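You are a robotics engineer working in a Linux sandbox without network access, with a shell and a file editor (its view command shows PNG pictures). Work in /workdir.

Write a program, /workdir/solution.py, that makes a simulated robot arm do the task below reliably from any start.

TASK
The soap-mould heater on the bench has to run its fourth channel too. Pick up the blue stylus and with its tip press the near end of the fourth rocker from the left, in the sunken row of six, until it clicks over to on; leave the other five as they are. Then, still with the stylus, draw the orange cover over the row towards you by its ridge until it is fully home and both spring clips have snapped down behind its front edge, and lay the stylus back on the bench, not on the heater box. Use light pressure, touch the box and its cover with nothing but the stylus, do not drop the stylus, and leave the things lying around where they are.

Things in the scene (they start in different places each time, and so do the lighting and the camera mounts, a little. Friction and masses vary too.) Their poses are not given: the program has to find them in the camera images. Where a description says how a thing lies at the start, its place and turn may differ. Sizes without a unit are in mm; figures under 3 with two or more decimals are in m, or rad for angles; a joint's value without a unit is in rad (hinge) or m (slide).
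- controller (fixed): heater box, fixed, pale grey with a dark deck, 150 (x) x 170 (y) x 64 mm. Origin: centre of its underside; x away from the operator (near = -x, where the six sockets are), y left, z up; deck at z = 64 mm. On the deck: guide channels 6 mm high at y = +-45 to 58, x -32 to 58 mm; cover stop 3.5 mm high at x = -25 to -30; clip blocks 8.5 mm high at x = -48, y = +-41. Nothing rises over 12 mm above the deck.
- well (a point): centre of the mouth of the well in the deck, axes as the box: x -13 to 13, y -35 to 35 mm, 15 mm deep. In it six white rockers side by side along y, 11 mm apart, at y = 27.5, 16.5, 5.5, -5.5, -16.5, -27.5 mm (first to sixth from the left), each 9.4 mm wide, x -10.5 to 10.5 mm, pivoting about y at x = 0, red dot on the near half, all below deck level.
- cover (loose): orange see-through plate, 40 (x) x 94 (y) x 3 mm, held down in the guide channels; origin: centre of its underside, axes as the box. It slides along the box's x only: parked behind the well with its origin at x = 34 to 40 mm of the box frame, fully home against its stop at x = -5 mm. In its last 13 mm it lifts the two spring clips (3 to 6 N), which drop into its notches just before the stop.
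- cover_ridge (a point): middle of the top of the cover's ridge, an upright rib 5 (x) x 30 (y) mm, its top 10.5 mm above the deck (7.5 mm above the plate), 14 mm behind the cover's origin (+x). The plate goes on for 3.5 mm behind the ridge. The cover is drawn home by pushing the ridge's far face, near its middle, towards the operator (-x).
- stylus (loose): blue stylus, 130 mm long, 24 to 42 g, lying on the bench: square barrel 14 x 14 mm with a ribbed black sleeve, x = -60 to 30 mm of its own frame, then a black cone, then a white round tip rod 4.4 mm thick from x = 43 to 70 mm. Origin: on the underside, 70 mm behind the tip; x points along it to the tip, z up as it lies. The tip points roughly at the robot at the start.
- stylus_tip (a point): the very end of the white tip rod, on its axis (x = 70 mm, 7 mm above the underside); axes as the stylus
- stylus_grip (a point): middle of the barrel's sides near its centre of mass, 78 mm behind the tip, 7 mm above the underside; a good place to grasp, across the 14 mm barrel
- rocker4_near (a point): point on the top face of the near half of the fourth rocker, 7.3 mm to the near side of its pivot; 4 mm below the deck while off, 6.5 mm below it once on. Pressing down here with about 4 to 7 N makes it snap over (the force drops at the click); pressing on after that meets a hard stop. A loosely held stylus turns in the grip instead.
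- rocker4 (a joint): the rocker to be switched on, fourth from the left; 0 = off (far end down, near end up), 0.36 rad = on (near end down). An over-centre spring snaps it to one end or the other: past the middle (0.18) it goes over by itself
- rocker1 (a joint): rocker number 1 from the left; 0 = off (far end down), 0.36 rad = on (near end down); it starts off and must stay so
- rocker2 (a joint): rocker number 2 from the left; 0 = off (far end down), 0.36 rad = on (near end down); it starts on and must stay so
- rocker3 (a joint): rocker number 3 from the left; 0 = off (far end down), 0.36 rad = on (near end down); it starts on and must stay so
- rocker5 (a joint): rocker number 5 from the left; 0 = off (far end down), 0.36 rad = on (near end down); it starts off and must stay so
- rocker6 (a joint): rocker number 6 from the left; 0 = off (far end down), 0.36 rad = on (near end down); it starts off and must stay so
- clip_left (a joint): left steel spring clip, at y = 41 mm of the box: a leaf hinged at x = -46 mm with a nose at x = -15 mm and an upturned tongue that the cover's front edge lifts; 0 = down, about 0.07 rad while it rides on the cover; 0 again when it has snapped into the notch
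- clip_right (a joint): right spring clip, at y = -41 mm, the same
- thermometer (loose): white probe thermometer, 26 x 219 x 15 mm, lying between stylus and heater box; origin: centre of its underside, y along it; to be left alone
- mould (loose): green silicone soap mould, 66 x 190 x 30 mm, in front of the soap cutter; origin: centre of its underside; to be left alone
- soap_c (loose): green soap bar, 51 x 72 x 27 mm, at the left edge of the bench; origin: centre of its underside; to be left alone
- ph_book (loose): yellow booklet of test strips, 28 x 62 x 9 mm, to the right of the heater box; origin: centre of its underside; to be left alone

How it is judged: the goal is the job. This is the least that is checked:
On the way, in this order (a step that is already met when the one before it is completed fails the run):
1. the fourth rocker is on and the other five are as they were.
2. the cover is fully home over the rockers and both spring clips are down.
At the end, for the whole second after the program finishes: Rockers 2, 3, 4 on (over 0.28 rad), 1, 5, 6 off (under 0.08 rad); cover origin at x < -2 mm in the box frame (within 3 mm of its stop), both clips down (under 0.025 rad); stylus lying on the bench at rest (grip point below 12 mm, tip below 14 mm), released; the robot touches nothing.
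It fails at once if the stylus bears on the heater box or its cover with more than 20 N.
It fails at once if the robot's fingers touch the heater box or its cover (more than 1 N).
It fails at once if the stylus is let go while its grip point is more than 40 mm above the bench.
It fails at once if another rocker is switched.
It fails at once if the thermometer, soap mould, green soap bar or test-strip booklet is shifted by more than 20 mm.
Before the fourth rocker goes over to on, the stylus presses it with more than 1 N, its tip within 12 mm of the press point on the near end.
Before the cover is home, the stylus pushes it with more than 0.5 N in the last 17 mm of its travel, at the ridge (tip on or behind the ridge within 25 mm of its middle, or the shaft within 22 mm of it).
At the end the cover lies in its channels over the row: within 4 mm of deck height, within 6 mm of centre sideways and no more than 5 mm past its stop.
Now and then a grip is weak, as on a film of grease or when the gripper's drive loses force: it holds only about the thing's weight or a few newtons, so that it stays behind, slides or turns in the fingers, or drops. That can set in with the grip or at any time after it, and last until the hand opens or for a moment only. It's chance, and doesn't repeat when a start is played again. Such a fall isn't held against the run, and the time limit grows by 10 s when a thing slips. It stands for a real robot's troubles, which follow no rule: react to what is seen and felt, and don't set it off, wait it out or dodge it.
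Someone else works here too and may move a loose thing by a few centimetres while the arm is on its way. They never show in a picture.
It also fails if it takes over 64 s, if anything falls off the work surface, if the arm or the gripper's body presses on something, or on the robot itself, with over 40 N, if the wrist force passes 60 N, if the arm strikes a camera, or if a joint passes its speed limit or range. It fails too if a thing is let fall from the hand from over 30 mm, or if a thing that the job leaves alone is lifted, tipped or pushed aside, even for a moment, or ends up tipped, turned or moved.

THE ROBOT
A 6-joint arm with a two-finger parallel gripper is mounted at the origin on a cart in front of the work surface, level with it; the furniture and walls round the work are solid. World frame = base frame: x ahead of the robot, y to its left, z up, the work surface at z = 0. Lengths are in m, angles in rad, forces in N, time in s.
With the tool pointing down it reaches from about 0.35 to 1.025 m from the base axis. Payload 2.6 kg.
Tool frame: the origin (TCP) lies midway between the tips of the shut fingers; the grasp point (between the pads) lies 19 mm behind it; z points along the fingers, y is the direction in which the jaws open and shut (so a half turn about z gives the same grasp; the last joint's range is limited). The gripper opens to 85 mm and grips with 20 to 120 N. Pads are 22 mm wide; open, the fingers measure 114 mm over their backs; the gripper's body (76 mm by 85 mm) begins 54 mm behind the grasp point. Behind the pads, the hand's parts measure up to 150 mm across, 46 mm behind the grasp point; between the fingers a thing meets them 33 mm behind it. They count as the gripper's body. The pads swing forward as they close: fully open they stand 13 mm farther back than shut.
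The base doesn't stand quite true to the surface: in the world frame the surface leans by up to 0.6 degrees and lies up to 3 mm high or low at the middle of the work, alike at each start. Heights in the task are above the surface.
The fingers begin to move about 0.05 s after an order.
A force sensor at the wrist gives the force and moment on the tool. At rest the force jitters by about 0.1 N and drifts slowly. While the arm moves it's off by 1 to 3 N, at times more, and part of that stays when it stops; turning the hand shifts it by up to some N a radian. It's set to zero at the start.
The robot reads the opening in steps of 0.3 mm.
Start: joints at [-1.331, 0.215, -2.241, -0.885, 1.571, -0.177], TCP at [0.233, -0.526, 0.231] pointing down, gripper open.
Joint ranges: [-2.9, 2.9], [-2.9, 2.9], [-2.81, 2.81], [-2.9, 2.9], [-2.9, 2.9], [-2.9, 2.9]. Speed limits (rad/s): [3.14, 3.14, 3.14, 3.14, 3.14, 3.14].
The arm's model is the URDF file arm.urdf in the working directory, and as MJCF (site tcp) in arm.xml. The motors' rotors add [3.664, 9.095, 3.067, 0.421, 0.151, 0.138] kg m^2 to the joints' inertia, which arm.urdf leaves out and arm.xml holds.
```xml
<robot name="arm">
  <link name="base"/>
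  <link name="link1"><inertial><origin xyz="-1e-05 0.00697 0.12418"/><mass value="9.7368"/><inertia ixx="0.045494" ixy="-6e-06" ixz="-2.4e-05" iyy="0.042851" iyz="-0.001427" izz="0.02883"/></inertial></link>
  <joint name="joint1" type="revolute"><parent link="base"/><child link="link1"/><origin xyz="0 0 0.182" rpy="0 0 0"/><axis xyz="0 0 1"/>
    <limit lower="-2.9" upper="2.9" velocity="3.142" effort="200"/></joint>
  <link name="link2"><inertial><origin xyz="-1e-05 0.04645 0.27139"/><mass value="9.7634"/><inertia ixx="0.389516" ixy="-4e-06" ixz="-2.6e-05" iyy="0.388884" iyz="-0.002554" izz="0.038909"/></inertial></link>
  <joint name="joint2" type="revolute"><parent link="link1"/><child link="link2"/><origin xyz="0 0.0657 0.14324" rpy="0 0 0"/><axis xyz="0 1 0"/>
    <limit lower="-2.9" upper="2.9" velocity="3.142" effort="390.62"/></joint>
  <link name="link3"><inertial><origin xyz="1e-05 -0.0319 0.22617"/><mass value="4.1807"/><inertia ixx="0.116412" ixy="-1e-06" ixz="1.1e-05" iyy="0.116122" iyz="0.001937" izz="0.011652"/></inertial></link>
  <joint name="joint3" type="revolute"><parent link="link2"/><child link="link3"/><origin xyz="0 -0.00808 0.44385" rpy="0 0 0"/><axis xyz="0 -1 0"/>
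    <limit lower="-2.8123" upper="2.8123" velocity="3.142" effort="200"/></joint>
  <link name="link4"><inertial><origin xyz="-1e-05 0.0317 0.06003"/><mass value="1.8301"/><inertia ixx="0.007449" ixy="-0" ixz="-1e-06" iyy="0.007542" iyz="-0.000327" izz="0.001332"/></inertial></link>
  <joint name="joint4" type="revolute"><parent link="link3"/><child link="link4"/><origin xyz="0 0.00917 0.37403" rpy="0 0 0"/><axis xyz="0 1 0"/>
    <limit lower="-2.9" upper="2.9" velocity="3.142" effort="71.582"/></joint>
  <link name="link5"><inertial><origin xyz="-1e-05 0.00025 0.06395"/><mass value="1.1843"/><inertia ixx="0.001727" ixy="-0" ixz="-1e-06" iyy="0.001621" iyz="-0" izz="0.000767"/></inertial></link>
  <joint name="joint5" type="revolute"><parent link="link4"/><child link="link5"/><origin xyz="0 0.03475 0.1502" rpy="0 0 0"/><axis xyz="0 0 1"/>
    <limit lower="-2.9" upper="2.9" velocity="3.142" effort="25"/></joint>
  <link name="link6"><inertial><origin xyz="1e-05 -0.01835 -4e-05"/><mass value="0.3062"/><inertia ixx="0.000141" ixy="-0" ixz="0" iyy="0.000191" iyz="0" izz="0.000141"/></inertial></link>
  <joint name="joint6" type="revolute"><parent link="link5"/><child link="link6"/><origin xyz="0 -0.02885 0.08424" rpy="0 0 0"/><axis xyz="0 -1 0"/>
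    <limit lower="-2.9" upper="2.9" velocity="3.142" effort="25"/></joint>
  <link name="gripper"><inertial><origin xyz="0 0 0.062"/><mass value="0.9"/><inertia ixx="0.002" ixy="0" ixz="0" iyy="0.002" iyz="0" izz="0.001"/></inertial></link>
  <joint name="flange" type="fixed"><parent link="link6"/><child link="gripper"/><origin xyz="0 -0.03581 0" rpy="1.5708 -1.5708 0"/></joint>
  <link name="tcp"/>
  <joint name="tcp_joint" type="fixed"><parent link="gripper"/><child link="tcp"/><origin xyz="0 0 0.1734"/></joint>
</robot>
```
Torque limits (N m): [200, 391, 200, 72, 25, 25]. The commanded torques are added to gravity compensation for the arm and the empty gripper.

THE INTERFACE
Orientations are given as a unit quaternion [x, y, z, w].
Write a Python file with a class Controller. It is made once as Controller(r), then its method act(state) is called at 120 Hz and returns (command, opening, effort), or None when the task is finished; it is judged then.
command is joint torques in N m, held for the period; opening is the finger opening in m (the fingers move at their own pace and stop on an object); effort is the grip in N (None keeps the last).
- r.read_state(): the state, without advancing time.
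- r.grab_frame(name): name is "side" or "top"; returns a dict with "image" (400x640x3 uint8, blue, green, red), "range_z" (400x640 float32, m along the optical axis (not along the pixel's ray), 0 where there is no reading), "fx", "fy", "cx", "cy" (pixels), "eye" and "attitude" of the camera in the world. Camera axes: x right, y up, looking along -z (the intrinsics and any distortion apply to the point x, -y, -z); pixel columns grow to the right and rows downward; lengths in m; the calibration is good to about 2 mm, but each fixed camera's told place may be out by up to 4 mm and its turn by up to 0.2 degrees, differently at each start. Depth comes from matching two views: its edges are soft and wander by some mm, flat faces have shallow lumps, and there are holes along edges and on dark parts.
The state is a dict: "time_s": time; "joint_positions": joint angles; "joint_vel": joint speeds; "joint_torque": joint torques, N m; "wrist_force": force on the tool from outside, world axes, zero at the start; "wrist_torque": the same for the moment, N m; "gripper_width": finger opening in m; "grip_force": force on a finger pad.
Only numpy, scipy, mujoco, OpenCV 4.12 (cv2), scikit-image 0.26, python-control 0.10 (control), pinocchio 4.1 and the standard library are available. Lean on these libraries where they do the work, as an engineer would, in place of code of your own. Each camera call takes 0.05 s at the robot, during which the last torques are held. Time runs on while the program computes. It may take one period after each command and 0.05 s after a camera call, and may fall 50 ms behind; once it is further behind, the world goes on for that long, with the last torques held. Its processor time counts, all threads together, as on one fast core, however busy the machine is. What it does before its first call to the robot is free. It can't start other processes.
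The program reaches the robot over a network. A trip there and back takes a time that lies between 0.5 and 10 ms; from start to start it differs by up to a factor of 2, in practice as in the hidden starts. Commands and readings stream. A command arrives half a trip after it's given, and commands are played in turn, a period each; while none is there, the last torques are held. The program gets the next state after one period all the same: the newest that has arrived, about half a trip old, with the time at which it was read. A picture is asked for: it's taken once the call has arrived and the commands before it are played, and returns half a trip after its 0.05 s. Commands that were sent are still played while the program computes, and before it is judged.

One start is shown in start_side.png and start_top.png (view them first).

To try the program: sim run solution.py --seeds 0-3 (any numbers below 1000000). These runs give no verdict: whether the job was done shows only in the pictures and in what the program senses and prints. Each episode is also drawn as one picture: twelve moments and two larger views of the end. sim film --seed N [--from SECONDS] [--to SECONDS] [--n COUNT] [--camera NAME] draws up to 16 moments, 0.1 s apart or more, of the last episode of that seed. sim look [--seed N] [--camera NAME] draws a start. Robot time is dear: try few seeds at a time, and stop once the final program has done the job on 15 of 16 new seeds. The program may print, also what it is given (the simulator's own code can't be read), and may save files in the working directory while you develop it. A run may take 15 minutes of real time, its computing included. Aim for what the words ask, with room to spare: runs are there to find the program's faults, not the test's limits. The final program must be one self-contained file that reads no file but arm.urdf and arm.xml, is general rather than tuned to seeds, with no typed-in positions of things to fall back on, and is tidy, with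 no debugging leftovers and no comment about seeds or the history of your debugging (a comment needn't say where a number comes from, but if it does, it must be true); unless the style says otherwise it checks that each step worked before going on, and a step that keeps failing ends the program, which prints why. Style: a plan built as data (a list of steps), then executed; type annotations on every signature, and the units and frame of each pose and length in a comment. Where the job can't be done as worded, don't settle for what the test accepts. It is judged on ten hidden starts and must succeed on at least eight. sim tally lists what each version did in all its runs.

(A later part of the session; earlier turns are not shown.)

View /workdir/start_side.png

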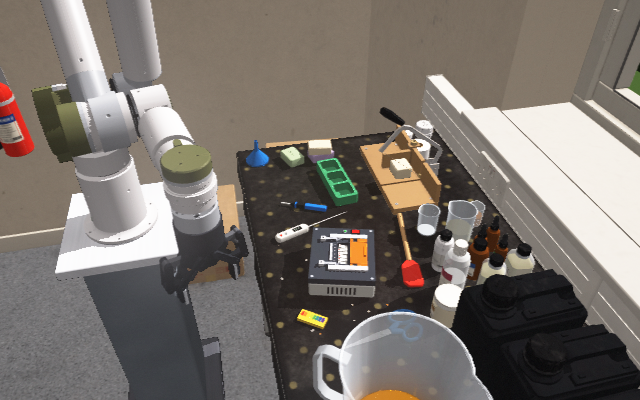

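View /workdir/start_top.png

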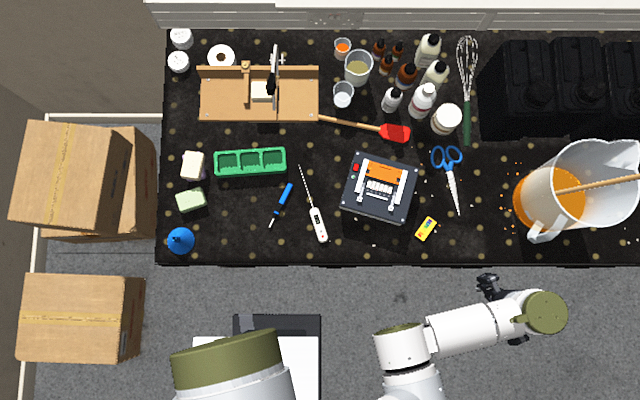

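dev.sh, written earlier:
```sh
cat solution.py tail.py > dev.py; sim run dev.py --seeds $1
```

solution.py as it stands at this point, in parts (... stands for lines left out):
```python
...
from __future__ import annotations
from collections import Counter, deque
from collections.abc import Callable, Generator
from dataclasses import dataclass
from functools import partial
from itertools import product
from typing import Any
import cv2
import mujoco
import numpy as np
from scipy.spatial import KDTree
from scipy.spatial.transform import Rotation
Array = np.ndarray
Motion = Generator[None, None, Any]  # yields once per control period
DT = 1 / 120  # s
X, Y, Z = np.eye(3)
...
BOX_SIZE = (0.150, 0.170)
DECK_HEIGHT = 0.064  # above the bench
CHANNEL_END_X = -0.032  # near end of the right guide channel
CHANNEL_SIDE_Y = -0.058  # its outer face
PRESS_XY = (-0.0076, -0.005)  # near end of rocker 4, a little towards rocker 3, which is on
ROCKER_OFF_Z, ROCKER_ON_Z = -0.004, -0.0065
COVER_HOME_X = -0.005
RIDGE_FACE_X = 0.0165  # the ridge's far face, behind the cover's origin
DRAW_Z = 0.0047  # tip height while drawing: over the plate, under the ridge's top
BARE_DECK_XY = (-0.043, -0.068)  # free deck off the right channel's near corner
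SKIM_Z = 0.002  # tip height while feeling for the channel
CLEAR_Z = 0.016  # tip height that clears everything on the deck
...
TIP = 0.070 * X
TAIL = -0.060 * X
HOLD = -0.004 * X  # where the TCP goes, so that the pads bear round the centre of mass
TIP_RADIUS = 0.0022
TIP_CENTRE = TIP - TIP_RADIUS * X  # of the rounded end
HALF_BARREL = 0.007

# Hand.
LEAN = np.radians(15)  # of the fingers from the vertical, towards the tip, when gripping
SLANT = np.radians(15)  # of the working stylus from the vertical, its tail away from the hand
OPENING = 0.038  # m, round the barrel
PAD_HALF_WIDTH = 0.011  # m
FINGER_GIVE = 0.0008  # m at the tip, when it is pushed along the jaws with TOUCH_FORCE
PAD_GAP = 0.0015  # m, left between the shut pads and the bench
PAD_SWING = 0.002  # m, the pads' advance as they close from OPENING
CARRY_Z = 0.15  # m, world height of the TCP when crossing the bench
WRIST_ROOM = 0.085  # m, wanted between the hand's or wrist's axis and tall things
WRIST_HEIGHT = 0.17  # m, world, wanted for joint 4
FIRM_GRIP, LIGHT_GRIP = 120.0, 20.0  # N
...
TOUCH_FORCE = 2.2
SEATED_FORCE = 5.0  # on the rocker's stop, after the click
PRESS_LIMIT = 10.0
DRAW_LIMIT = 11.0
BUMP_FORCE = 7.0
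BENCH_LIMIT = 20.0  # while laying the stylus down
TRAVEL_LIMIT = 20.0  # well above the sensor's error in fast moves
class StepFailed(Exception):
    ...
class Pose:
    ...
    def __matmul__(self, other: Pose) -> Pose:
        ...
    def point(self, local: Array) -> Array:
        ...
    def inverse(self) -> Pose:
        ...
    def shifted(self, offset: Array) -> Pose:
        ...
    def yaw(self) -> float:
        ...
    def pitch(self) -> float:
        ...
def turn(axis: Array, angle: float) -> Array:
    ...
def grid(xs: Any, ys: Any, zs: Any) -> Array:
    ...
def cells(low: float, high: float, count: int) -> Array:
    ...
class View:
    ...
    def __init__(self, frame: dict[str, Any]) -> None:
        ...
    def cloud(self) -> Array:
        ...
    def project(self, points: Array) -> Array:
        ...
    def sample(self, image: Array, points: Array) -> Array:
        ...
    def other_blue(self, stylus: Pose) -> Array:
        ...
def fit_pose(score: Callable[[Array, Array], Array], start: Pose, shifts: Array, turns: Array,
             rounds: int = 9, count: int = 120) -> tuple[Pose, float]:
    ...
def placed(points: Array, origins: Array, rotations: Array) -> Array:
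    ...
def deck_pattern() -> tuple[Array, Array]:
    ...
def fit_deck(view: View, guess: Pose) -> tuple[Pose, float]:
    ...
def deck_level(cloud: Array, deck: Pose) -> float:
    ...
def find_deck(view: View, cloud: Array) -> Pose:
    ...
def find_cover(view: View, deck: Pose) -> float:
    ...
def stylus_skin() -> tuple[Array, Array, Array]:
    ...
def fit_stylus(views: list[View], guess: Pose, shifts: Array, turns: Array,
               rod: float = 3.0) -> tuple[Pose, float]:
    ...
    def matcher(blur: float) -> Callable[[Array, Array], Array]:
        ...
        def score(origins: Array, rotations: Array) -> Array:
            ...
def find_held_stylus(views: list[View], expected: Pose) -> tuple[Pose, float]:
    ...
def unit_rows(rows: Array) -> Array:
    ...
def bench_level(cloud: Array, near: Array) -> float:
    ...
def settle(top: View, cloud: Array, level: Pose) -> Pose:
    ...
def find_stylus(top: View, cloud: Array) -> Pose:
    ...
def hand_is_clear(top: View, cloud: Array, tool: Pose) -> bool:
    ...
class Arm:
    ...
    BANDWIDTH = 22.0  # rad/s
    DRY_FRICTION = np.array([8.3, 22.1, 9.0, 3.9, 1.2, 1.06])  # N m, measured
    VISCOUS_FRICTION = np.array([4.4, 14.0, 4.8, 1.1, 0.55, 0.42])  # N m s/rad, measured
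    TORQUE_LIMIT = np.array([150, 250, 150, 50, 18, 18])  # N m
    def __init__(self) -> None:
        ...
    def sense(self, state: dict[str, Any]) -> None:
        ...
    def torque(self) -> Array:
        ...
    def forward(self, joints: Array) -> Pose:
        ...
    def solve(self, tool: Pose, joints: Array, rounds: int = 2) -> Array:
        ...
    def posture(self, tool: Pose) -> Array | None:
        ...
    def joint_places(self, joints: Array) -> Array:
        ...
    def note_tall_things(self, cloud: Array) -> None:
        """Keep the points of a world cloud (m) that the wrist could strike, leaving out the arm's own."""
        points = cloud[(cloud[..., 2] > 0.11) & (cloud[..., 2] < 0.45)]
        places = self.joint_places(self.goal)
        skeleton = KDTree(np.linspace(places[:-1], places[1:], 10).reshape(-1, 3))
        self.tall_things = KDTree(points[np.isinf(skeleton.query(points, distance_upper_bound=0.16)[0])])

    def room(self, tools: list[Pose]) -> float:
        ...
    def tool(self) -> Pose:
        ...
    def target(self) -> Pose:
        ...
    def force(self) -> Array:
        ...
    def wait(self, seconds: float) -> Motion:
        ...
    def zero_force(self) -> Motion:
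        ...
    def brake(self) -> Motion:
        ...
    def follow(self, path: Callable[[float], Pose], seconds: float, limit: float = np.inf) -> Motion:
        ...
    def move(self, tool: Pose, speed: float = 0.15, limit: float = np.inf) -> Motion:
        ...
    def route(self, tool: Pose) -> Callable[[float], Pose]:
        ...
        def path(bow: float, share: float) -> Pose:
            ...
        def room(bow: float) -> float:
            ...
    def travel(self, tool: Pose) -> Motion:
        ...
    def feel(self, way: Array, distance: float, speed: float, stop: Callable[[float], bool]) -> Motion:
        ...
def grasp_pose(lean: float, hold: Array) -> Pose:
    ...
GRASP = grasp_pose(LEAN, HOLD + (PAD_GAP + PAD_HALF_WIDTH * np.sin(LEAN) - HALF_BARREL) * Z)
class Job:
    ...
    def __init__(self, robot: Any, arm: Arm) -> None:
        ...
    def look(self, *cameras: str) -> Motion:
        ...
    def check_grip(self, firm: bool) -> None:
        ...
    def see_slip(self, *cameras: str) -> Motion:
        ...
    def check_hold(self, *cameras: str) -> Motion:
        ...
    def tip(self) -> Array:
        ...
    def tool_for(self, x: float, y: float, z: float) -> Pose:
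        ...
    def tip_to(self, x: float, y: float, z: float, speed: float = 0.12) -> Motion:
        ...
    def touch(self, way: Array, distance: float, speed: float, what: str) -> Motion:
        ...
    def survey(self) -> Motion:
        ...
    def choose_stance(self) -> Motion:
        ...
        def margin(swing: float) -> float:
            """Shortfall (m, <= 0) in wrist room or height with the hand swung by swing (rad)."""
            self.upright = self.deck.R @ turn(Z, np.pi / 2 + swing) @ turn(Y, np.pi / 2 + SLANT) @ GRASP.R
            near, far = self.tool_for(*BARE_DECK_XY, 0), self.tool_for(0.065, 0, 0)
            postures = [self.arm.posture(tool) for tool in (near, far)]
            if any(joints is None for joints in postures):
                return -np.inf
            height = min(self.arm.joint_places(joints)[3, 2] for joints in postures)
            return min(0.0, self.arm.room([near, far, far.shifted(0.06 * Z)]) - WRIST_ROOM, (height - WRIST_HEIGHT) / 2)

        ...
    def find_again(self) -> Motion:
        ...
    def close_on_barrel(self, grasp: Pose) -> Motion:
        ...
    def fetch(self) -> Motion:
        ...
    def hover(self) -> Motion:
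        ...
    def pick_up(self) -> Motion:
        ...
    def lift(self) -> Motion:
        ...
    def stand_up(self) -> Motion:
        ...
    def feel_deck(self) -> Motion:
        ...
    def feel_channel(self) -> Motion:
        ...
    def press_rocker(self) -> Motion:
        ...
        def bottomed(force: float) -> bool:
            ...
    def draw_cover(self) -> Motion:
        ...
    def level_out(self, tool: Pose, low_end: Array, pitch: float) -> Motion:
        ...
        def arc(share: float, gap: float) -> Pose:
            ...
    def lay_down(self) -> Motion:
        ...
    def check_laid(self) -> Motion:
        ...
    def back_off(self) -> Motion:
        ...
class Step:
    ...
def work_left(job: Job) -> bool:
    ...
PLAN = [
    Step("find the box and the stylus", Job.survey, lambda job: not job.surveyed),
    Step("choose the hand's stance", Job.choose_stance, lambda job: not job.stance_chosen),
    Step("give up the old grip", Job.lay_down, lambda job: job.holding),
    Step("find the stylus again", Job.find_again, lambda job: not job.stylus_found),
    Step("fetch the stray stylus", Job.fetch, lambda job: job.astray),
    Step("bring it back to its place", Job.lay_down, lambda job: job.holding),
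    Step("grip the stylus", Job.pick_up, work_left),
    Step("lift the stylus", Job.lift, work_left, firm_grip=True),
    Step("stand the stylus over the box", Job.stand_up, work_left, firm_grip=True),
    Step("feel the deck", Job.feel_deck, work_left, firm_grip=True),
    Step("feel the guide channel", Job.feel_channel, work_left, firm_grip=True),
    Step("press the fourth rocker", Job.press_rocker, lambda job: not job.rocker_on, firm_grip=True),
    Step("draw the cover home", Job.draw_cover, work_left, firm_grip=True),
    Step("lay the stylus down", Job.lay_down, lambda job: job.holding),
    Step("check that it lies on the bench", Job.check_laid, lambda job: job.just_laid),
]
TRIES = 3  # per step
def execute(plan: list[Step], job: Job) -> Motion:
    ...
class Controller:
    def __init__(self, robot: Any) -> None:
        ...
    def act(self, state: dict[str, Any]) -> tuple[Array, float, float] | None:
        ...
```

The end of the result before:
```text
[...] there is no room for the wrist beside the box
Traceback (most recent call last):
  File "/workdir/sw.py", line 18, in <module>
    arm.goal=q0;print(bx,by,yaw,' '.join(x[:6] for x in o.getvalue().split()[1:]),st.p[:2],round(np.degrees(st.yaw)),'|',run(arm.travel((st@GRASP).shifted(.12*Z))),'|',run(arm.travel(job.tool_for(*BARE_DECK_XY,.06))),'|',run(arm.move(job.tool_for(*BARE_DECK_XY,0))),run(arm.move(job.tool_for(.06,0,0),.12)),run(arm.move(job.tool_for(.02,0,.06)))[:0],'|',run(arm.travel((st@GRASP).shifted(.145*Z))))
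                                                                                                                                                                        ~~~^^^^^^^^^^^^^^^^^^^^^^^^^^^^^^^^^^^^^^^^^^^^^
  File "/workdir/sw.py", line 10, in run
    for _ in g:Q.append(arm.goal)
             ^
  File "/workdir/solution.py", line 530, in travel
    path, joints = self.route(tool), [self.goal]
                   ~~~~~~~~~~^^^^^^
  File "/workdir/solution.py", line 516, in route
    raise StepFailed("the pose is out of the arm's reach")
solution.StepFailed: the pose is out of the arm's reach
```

```bash
cd /workdir; sed -i 's|np.pi / 2 + SLANT|np.pi / 2 - SLANT|' solution.py; python sw.py; wc -l solution.py
```

```text
28040 0.022 handle [ 0.706 -0.054  0.271] min x 0.05 near start 0.172
27485 0.02 handle [ 0.705 -0.053  0.273] min x 0.03 near start 0.185
27176 0.02 handle [ 0.701 -0.052  0.277] min x 0.05 near start 0.163
22012 0.018 handle [ 0.702 -0.044  0.271] min x 0.1 near start 0.18
32224 0.022 handle [ 0.698 -0.05   0.264] min x 0.07 near start 0.168
29604 0.021 handle [ 0.702 -0.051  0.264] min x 0.03 near start 0.161
0.46 -0.2 -32 4.0 0.0 [0.54 0.14] -148 | 2.2s v0.48 r0.098 h0.41 | 2.2s v0.62 r0.200 h0.36 | 0.7s v0.22 r0.200 h0.30 1.3s v0.24 r0.095 h0.30  | 2.3s v0.64 r0.141 h0.40
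0.46 -0.2 -12 0.0 0.0 [ 0.42 -0.05] 148 | 1.7s v0.38 r0.092 h0.41 | 1.7s v0.57 r0.200 h0.24 | 0.7s v0.19 r0.200 h0.18 1.3s v0.35 r0.146 h0.18  | 1.6s v0.53 r0.190 h0.30
0.46 -0.2 12 -24.00 0.0 [ 0.42 -0.05] 148 | 1.7s v0.38 r0.092 h0.41 | 1.6s v0.57 r0.200 h0.24 | 0.7s v0.18 r0.200 h0.18 1.3s v0.36 r0.152 h0.18  | 1.6s v0.54 r0.191 h0.31
0.46 -0.3 -32 0.0 0.0 [0.54 0.14] -148 | 2.2s v0.48 r0.098 h0.41 | 2.1s v0.59 r0.200 h0.32 | 0.7s v0.19 r0.200 h0.26 1.3s v0.28 r0.133 h0.26  | 2.2s v0.62 r0.145 h0.36
0.46 -0.3 -12 -12.00 0.0 [0.54 0.14] -148 | 2.2s v0.48 r0.098 h0.41 | 1.8s v0.56 r0.200 h0.25 | 0.7s v0.17 r0.200 h0.19 1.3s v0.32 r0.123 h0.19  | 2.0s v0.61 r0.161 h0.31
0.46 -0.3 12 -36.0 0.0 [0.54 0.14] -148 | 2.2s v0.48 r0.098 h0.41 | 1.8s v0.57 r0.196 h0.25 | 0.7s v0.16 r0.200 h0.19 1.3s v0.31 r0.111 h0.19  | 2.0s v0.61 r0.158 h0.32
0.46 -0.4 -32 0.0 0.0 [0.54 0.14] 148 | 2.2s v0.44 r0.096 h0.41 | 1.9s v0.40 r0.191 h0.26 | 0.7s v0.16 r0.200 h0.20 1.3s v0.26 r0.200 h0.20  | 1.8s v0.40 r0.165 h0.31
0.46 -0.4 -12 -20.0 0.0 [0.54 0.14] 148 | 2.2s v0.44 r0.096 h0.41 | 1.9s v0.38 r0.186 h0.25 | 0.7s v0.15 r0.200 h0.19 1.3s v0.28 r0.199 h0.19  | 1.8s v0.40 r0.164 h0.31
0.46 -0.4 12 -40.0 0.0 [0.42 0.14] -148 | 2.1s v0.53 r0.077 h0.41 | 1.9s v0.53 r0.200 h0.23 | 0.7s v0.14 r0.200 h0.17 1.3s v0.24 r0.176 h0.17  | 2.0s v0.54 r0.198 h0.29
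0.55 -0.2 -32 -28.0 0.0 [0.42 0.14] -148 | 2.1s v0.53 r0.077 h0.41 | 2.7s v0.66 r0.097 h0.41 | 0.7s v0.13 r0.092 h0.43 1.3s v0.20 r0.072 h0.43  | 2.8s v0.65 r0.060 h0.44
0.55 -0.2 -12 8.0 -0.007 [ 0.54 -0.05] 148 | 1.8s v0.38 r0.115 h0.41 | 1.7s v0.58 r0.124 h0.21 | 0.7s v0.16 r0.194 h0.15 1.3s v0.25 r0.084 h0.15  | 1.5s v0.46 r0.124 h0.26
0.55 -0.2 12 -16.0 -0.009 [ 0.54 -0.05] -148 | 1.8s v0.42 r0.115 h0.40 | 1.8s v0.61 r0.126 h0.21 | 0.7s v0.15 r0.166 h0.15 1.3s v0.26 r0.090 h0.15  | 2.0s v0.62 r0.124 h0.26
0.55 -0.3 -32 0.0 0.0 [ 0.42 -0.05] 148 | 1.7s v0.38 r0.092 h0.41 | 1.6s v0.59 r0.167 h0.35 | 0.7s v0.15 r0.158 h0.29 1.3s v0.21 r0.100 h0.29  | 1.8s v0.60 r0.101 h0.38
0.55 -0.3 -12 -24.00 0.0 [ 0.42 -0.05] 148 | 1.7s v0.38 r0.092 h0.41 | 1.7s v0.60 r0.170 h0.37 | 0.7s v0.13 r0.164 h0.31 1.3s v0.23 r0.088 h0.31  | 1.9s v0.61 r0.098 h0.41
0.55 -0.3 12 -20.0 -0.020 [ 0.42 -0.05] 148 | 1.7s v0.38 r0.092 h0.41 | 1.6s v0.59 r0.200 h0.19 | 0.7s v0.14 r0.193 h0.13 1.3s v0.20 r0.072 h0.13  | 1.3s v0.54 r0.123 h0.23
0.55 -0.4 -32 0.0 0.0 [0.54 0.14] -148 | 2.2s v0.48 r0.098 h0.41 | 1.9s v0.58 r0.166 h0.29 | 0.7s v0.14 r0.200 h0.23 1.3s v0.23 r0.132 h0.23  | 2.1s v0.60 r0.118 h0.33
0.55 -0.4 -12 -12.00 0.0 [0.42 0.14] -148 | 2.1s v0.53 r0.077 h0.41 | 1.9s v0.47 r0.200 h0.23 | 0.7s v0.13 r0.200 h0.17 1.3s v0.23 r0.134 h0.17  | 2.0s v0.53 r0.152 h0.28
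0.55 -0.4 12 -36.0 0.0 [ 0.42 -0.05] -148 | 1.7s v0.44 r0.093 h0.40 | 2.0s v0.59 r0.200 h0.24 | 0.7s v0.13 r0.200 h0.18 1.3s v0.22 r0.144 h0.18  | 2.1s v0.64 r0.160 h0.29
977 solution.py
```

```bash
cd /workdir; python - <<'E'
s=open('solution.py').read()
s=s.replace("SLANT = np.radians(15)","SLANT = np.radians(25)")
s=s.replace('''            return min(0.0, self.arm.room([near, far, far.shifted(0.06 * Z)]) - WRIST_ROOM,''','''            visited = [near, far] + [self.tool_for(*place) for place in grid(cells(-0.04, 0.06, 4), 0, [0, 0.06])]
            return min(0.0, self.arm.room(visited) - WRIST_ROOM,''')
open('solution.py','w').write(s)
E
cat >> sw.py <<'E'
arm.goal=q0;st=Pose(np.array([.42,.14,.007]),turn(Z,np.radians(-148)));p=arm.route((st@GRASP).shifted(.12*Z));print(p.args)
for s in np.linspace(0,1,11):
    pts=p(s).point(grid(0,0,np.linspace(-.26,-.06,6)));d,i=arm.tall_things.query(pts);print(round(s,1),d.min().round(3),arm.tall_things.data[i[d.argmin()]].round(2))
E
python sw.py | tail -n +7; grep -n "^def \|^class \|    def " solution.py | awk '{print $2,$3}' | sort | uniq -d
```

```text
0.46 -0.2 -32 0.0 0.0 [0.54 0.14] -148 | 2.2s v0.48 r0.098 h0.41 | 2.2s v0.61 r0.200 h0.38 | 0.7s v0.23 r0.200 h0.32 1.3s v0.22 r0.112 h0.32  | 2.2s v0.63 r0.162 h0.40
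0.46 -0.2 -12 0.0 0.0 [ 0.42 -0.05] 148 | 1.7s v0.38 r0.092 h0.41 | 1.6s v0.56 r0.200 h0.27 | 0.7s v0.21 r0.200 h0.21 1.3s v0.30 r0.151 h0.21  | 1.4s v0.55 r0.200 h0.31
0.46 -0.2 12 -16.0 0.0 [ 0.42 -0.05] 148 | 1.7s v0.38 r0.092 h0.41 | 1.7s v0.61 r0.200 h0.24 | 0.7s v0.18 r0.200 h0.18 1.3s v0.25 r0.174 h0.18  | 1.5s v0.53 r0.200 h0.28
0.46 -0.3 -32 0.0 0.0 [0.54 0.14] -148 | 2.2s v0.48 r0.098 h0.41 | 2.0s v0.58 r0.200 h0.33 | 0.7s v0.20 r0.200 h0.27 1.3s v0.24 r0.173 h0.27  | 2.0s v0.61 r0.171 h0.36
0.46 -0.3 -12 0.0 0.0 [0.54 0.14] -148 | 2.2s v0.48 r0.098 h0.41 | 1.9s v0.63 r0.200 h0.23 | 0.7s v0.17 r0.200 h0.17 1.3s v0.23 r0.178 h0.17  | 1.6s v0.57 r0.185 h0.27
0.46 -0.3 12 -24.00 0.0 [0.54 0.14] -148 | 2.2s v0.48 r0.098 h0.41 | 1.8s v0.61 r0.199 h0.24 | 0.7s v0.16 r0.200 h0.18 1.3s v0.19 r0.166 h0.18  | 1.7s v0.57 r0.186 h0.27
0.46 -0.4 -32 0.0 0.0 [0.54 0.14] 148 | 2.2s v0.44 r0.096 h0.41 | 1.9s v0.36 r0.189 h0.29 | 0.7s v0.16 r0.200 h0.23 1.3s v0.22 r0.200 h0.23  | 1.8s v0.33 r0.168 h0.32
0.46 -0.4 -12 -8.0 0.0 [0.54 0.14] 148 | 2.2s v0.44 r0.096 h0.41 | 2.0s v0.52 r0.189 h0.24 | 0.7s v0.15 r0.200 h0.18 1.3s v0.19 r0.200 h0.18  | 1.8s v0.43 r0.175 h0.27
0.46 -0.4 12 -32.0 0.0 [0.42 0.14] -148 | 2.1s v0.53 r0.077 h0.41 | 2.0s v0.58 r0.200 h0.24 | 0.7s v0.14 r0.200 h0.18 1.3s v0.15 r0.200 h0.18  | 1.8s v0.49 r0.200 h0.27
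0.55 -0.2 -32 28.0 0.0 [0.42 0.14] -148 | 2.1s v0.53 r0.077 h0.41 | 1.6s v0.55 r0.200 h0.26 | 0.7s v0.18 r0.200 h0.20 1.3s v0.21 r0.093 h0.20  | 1.7s v0.57 r0.140 h0.29
0.55 -0.2 -12 12.000 0.0 [ 0.54 -0.05] 148 | 1.8s v0.38 r0.115 h0.41 | 1.6s v0.58 r0.124 h0.24 | 0.7s v0.17 r0.200 h0.18 1.3s v0.22 r0.096 h0.18  | 1.4s v0.52 r0.129 h0.27
0.55 -0.2 12 -12.00 0.0 [ 0.54 -0.05] -148 | 1.8s v0.42 r0.115 h0.40 | 1.7s v0.60 r0.126 h0.24 | 0.7s v0.16 r0.190 h0.18 1.3s v0.20 r0.093 h0.18  | 1.9s v0.62 r0.131 h0.27
0.55 -0.3 -32 0.0 0.0 [ 0.42 -0.05] 148 | 1.7s v0.38 r0.092 h0.41 | 1.5s v0.58 r0.200 h0.35 | 0.7s v0.15 r0.197 h0.29 1.3s v0.19 r0.138 h0.29  | 1.6s v0.59 r0.149 h0.38
0.55 -0.3 -12 0.0 0.0 [ 0.42 -0.05] 148 | 1.7s v0.38 r0.092 h0.41 | 1.3s v0.55 r0.200 h0.25 | 0.7s v0.15 r0.200 h0.19 1.3s v0.20 r0.115 h0.19  | 1.2s v0.53 r0.156 h0.29
0.55 -0.3 12 -20.0 0.0 [ 0.42 -0.05] 148 | 1.7s v0.38 r0.092 h0.41 | 1.4s v0.55 r0.200 h0.24 | 0.7s v0.14 r0.200 h0.18 1.3s v0.17 r0.101 h0.18  | 1.2s v0.52 r0.158 h0.27
0.55 -0.4 -32 0.0 0.0 [0.54 0.14] -148 | 2.2s v0.48 r0.098 h0.41 | 1.9s v0.54 r0.169 h0.31 | 0.7s v0.14 r0.200 h0.25 1.3s v0.19 r0.140 h0.25  | 2.0s v0.57 r0.130 h0.34
0.55 -0.4 -12 -4.0 0.0 [0.42 0.14] -148 | 2.1s v0.53 r0.077 h0.41 | 1.9s v0.50 r0.200 h0.24 | 0.7s v0.13 r0.200 h0.18 1.3s v0.17 r0.139 h0.18  | 1.9s v0.50 r0.200 h0.27
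0.55 -0.4 12 -28.0 0.0 [ 0.42 -0.05] -148 | 1.7s v0.44 r0.093 h0.40 | 1.9s v0.56 r0.200 h0.24 | 0.7s v0.13 r0.196 h0.18 1.3s v0.14 r0.146 h0.18  | 2.0s v0.60 r0.200 h0.27
(0.0,)
0.0 0.161 [ 0.2  -0.37  0.28]
0.1 0.105 [ 0.2  -0.37  0.28]
0.2 0.077 [ 0.2  -0.37  0.28]
0.3 0.104 [ 0.2  -0.37  0.28]
0.4 0.132 [ 0.2  -0.31  0.29]
0.5 0.185 [ 0.19 -0.31  0.26]
0.6 0.235 [ 0.15 -0.08  0.13]
0.7 0.246 [ 0.15 -0.08  0.13]
0.8 0.274 [0.15 0.11 0.15]
0.9 0.274 [0.15 0.11 0.15]
1.0 0.291 [0.15 0.11 0.15]
def __init__(self,
```

```bash
cd /workdir; python - <<'E'
s=open('solution.py').read()
i=s.index('        """Keep the points of a world cloud');j=s.index("    def room(")
s=s[:i]+'''        """Keep the points of a world cloud (m) that lie ahead of the arm at about the wrist's height."""
        front = self.joint_places(self.goal)[:, 0].max() + 0.11
        self.tall_things = KDTree(cloud[(cloud[..., 0] > front) & (cloud[..., 2] > 0.11) & (cloud[..., 2] < 0.45)])

'''+s[j:]
open('solution.py','w').write(s)
E
python sw.py | sed -n '1,3p;15p;25p'; sh dev.sh 3,5,6,7
```

```text
28011 0.035 handle [ 0.706 -0.054  0.271] min x 0.38 near start 0.2
27465 0.02 handle [ 0.705 -0.053  0.273] min x 0.39 near start 0.2
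27157 0.022 handle [ 0.701 -0.052  0.277] min x 0.38 near start 0.2
0.46 -0.4 12 -32.0 0.0 [0.42 0.14] -148 | 2.1s v0.53 r0.200 h0.41 | 2.0s v0.58 r0.200 h0.24 | 0.7s v0.14 r0.200 h0.18 1.3s v0.15 r0.200 h0.18  | 1.8s v0.49 r0.200 h0.27
(0.0,)
seed 3: ran (30.11 s, 0.68 s of it while the program computed)
  peaks (forces smoothed over 0.04 s; joint_speed as a share of its limit): {'wrist_N': 10.8, 'joint_speed': 0.58}; upsets: ['stylus was moved 25 mm at 1.4 s']
  printed:
    data/log_5927196.pkl
      0.0 s  find the box and the stylus
    deck [ 0.5198 -0.2516  0.0706] [ 0.0026  0.0029 -0.0068] -21.89
      0.1 s  choose the hand's stance
    stance 0.0 0.0
      0.3 s  grip the stylus
    recheck [-0.0122  0.0203  0.    ] 170.0 1.0
    recheck [-0.  0.  0.] 169.9 0.99
    bench True -0.0004
    width 0.010079999999999999 118.66531491279602
      6.0 s  lift the stylus
    in hand [-0.0008  0.     -0.0021] -0.2 0.51
      7.4 s  stand the stylus over the box
    in hand [ 0.0028 -0.0018 -0.0005] -1.0 0.38
      8.9 s  feel the deck
    touch the deck [-42.73 -68.08  -3.24]
     11.5 s  feel the guide channel
    touch the channel's end [-33.02 -55.38   2.  ]
    touch the channel's side [-14.97 -58.84   2.31]
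     15.1 s  press the fourth rocker
    touch the rocker [-7.19 -5.04 -3.91]
    press True [-7.5  -5.46 -7.26]
     18.5 s  draw the cover home
    draw 0.0622 True [11.4  -0.    5.94]
    cover -0.0049
     24.0 s  lay the stylus down
    in hand [-0.0007  0.     -0.0018] -0.2 0.43
    laid 0.0005
    in hand [-0.001  0.    -0.004] -0.4 0.5
     28.6 s  check that it lies on the bench
    final 0.99
    Done: the fourth rocker is on, the cover is home and the stylus is on the bench.
seed 5: ran (46.01 s, 1.35 s of it while the program computed)
  peaks (forces smoothed over 0.04 s; joint_speed as a share of its limit): {'wrist_N': 10.72, 'joint_speed': 0.56}
  printed:
    data/log_5947322.pkl
      0.0 s  find the box and the stylus
    deck [ 0.5415 -0.2714  0.0584] [-0.0009  0.0054  0.0066] -19.65
      0.1 s  choose the hand's stance
    stance 0.0 0.0
      0.3 s  grip the stylus
    recheck [-0.0011 -0.0001  0.    ] -174.1 1.05
    bench True 0.0038
    width 0.010079999999999999 118.79185022728052
      5.3 s  lift the stylus
      5.4 s  failed: the grip has gone weak
      5.9 s  give up the old grip
    in hand [ 0.0011  0.     -0.0041] -0.9 0.44
    laid 0.0026
    in hand [-0.0001  0.     -0.0043] -0.5 0.52
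      8.3 s  grip the stylus
    recheck [0.0001 0.0036 0.    ] -174.4 1.06
    bench True 0.0038
    width 0.010079999999999999 118.78167459595716
     10.9 s  lift the stylus
    in hand [-0.0009 -0.     -0.0018] -0.8 0.49
     12.3 s  stand the stylus over the box
    in hand [ 0.0082 -0.0002 -0.011 ] 9.9 0.36
     13.9 s  failed: the stylus has shifted in the fingers
     14.6 s  give up the old grip
    in hand [-0.0012  0.     -0.0019] -0.4 0.48
    laid 0.0004
    in hand [-0.0016  0.     -0.002 ] -0.3 0.52
     19.2 s  grip the stylus
    recheck [-0.0014  0.0035  0.    ] -174.1 1.05
    bench True 0.0038
    width 0.010079999999999999 118.71779270106344
     21.9 s  lift the stylus
    in hand [-0.0009  0.     -0.0018] -0.7 0.47
     23.2 s  stand the stylus over the box
    in hand [ 0.0059  0.0004 -0.0013] -0.8 0.38
     24.8 s  feel the deck
    touch the deck [-42.79 -68.12  -3.3 ]
     27.5 s  feel the guide channel
    touch the channel's end [-33.07 -55.11   1.94]
    touch the channel's side [-15.08 -59.77   2.45]
     31.0 s  press the fourth rocker
    touch the rocker [-6.87 -5.19 -4.06]
    press True [-7.65 -5.49 -7.29]
     34.3 s  draw the cover home
    draw 0.0586 True [11.33  0.15  6.05]
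    cover -0.0049
     39.7 s  lay the stylus down
    in hand [-0.0007  0.     -0.0021] -0.7 0.44
    laid 0.0005
    in hand [-0.0007  0.     -0.0023] -0.2 0.52
     44.4 s  check that it lies on the bench
    final 1.07
    Done: the fourth rocker is on, the cover is home and the stylus is on the bench.
seed 6: ran (29.26 s, 0.66 s of it while the program computed)
  peaks (forces smoothed over 0.04 s; joint_speed as a share of its limit): {'wrist_N': 11.5, 'joint_speed': 0.49}
  printed:
    data/log_6286063.pkl
      0.0 s  find the box and the stylus
    deck [ 0.5588 -0.317   0.0639] [ 0.0027  0.0078 -0.0001] -16.7
      0.1 s  choose the hand's stance
    stance 0.0 0.0
      0.3 s  grip the stylus
    recheck [ 0.0005 -0.0011  0.    ] 157.9 1.02
    bench True 0.0012
    width 0.010079999999999999 118.79599213600159
      5.3 s  lift the stylus
    in hand [-0.004  -0.      0.0006] -0.9 0.56
      6.7 s  stand the stylus over the box
    in hand [ 0.0056 -0.0027  0.0011] -1.1 0.37
      8.2 s  feel the deck
    touch the deck [-42.86 -68.14  -3.05]
     10.9 s  feel the guide channel
    touch the channel's end [-33.8  -55.06   1.76]
    touch the channel's side [-15.19 -60.29   2.27]
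     14.3 s  press the fourth rocker
    touch the rocker [-7.19 -5.31 -3.83]
    press True [-7.44 -5.41 -7.31]
     17.7 s  draw the cover home
    draw 0.0638 True [11.21  0.    5.91]
    cover -0.0051
     23.2 s  lay the stylus down
    in hand [-0.0035 -0.      0.0003] -0.3 0.5
    laid 0.0005
    in hand [-0.0036 -0.      0.0005] -0.2 0.57
     27.7 s  check that it lies on the bench
    final 1.05
    Done: the fourth rocker is on, the cover is home and the stylus is on the bench.
seed 7: ran (30.07 s, 0.69 s of it while the program computed)
  peaks (forces smoothed over 0.04 s; joint_speed as a share of its limit): {'wrist_N': 10.32, 'joint_speed': 0.62}
  printed:
    data/log_6306374.pkl
      0.0 s  find the box and the stylus
    deck [ 0.5754 -0.2447  0.0618] [-0.0051  0.002   0.0047] -21.44
      0.1 s  choose the hand's stance
    stance -36.0 0.0
      0.4 s  grip the stylus
    recheck [-0.0003 -0.0035  0.    ] 148.1 0.94
    bench True 0.0015
    width 0.010079999999999999 118.79069924354553
      5.6 s  lift the stylus
    in hand [-0.0027 -0.     -0.0022] -0.9 0.53
      7.0 s  stand the stylus over the box
    in hand [ 0.0004  0.0005 -0.001 ] -0.4 0.4
      8.8 s  feel the deck
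    touch the deck [-42.89 -68.26  -2.26]
     11.4 s  feel the guide channel
    touch the channel's end [-34.12 -55.04   1.75]
    touch the channel's side [-14.94 -60.81   1.92]
     14.8 s  press the fourth rocker
    touch the rocker [-7.03 -5.36 -4.12]
    press True [-7.86 -5.37 -7.11]
     18.1 s  draw the cover home
    draw 0.0602 True [11.44 -0.35  5.66]
    cover -0.0041
     23.5 s  lay the stylus down
    in hand [-0.0027 -0.     -0.0017] -1.1 0.46
    laid 0.0004
    in hand [-0.0031  0.     -0.0025] -0.6 0.53
     28.6 s  check that it lies on the bench
    final 0.91
    Done: the fourth rocker is on, the cover is home and the stylus is on the bench.
seed 3 drawn, picture: /workdir/pics/film_20_3.png
seed 5 drawn, picture: /workdir/pics/film_20_5.png
seed 6 drawn, picture: /workdir/pics/film_20_6.png
seed 7 drawn, picture: /workdir/pics/film_20_7.png
4 run
```

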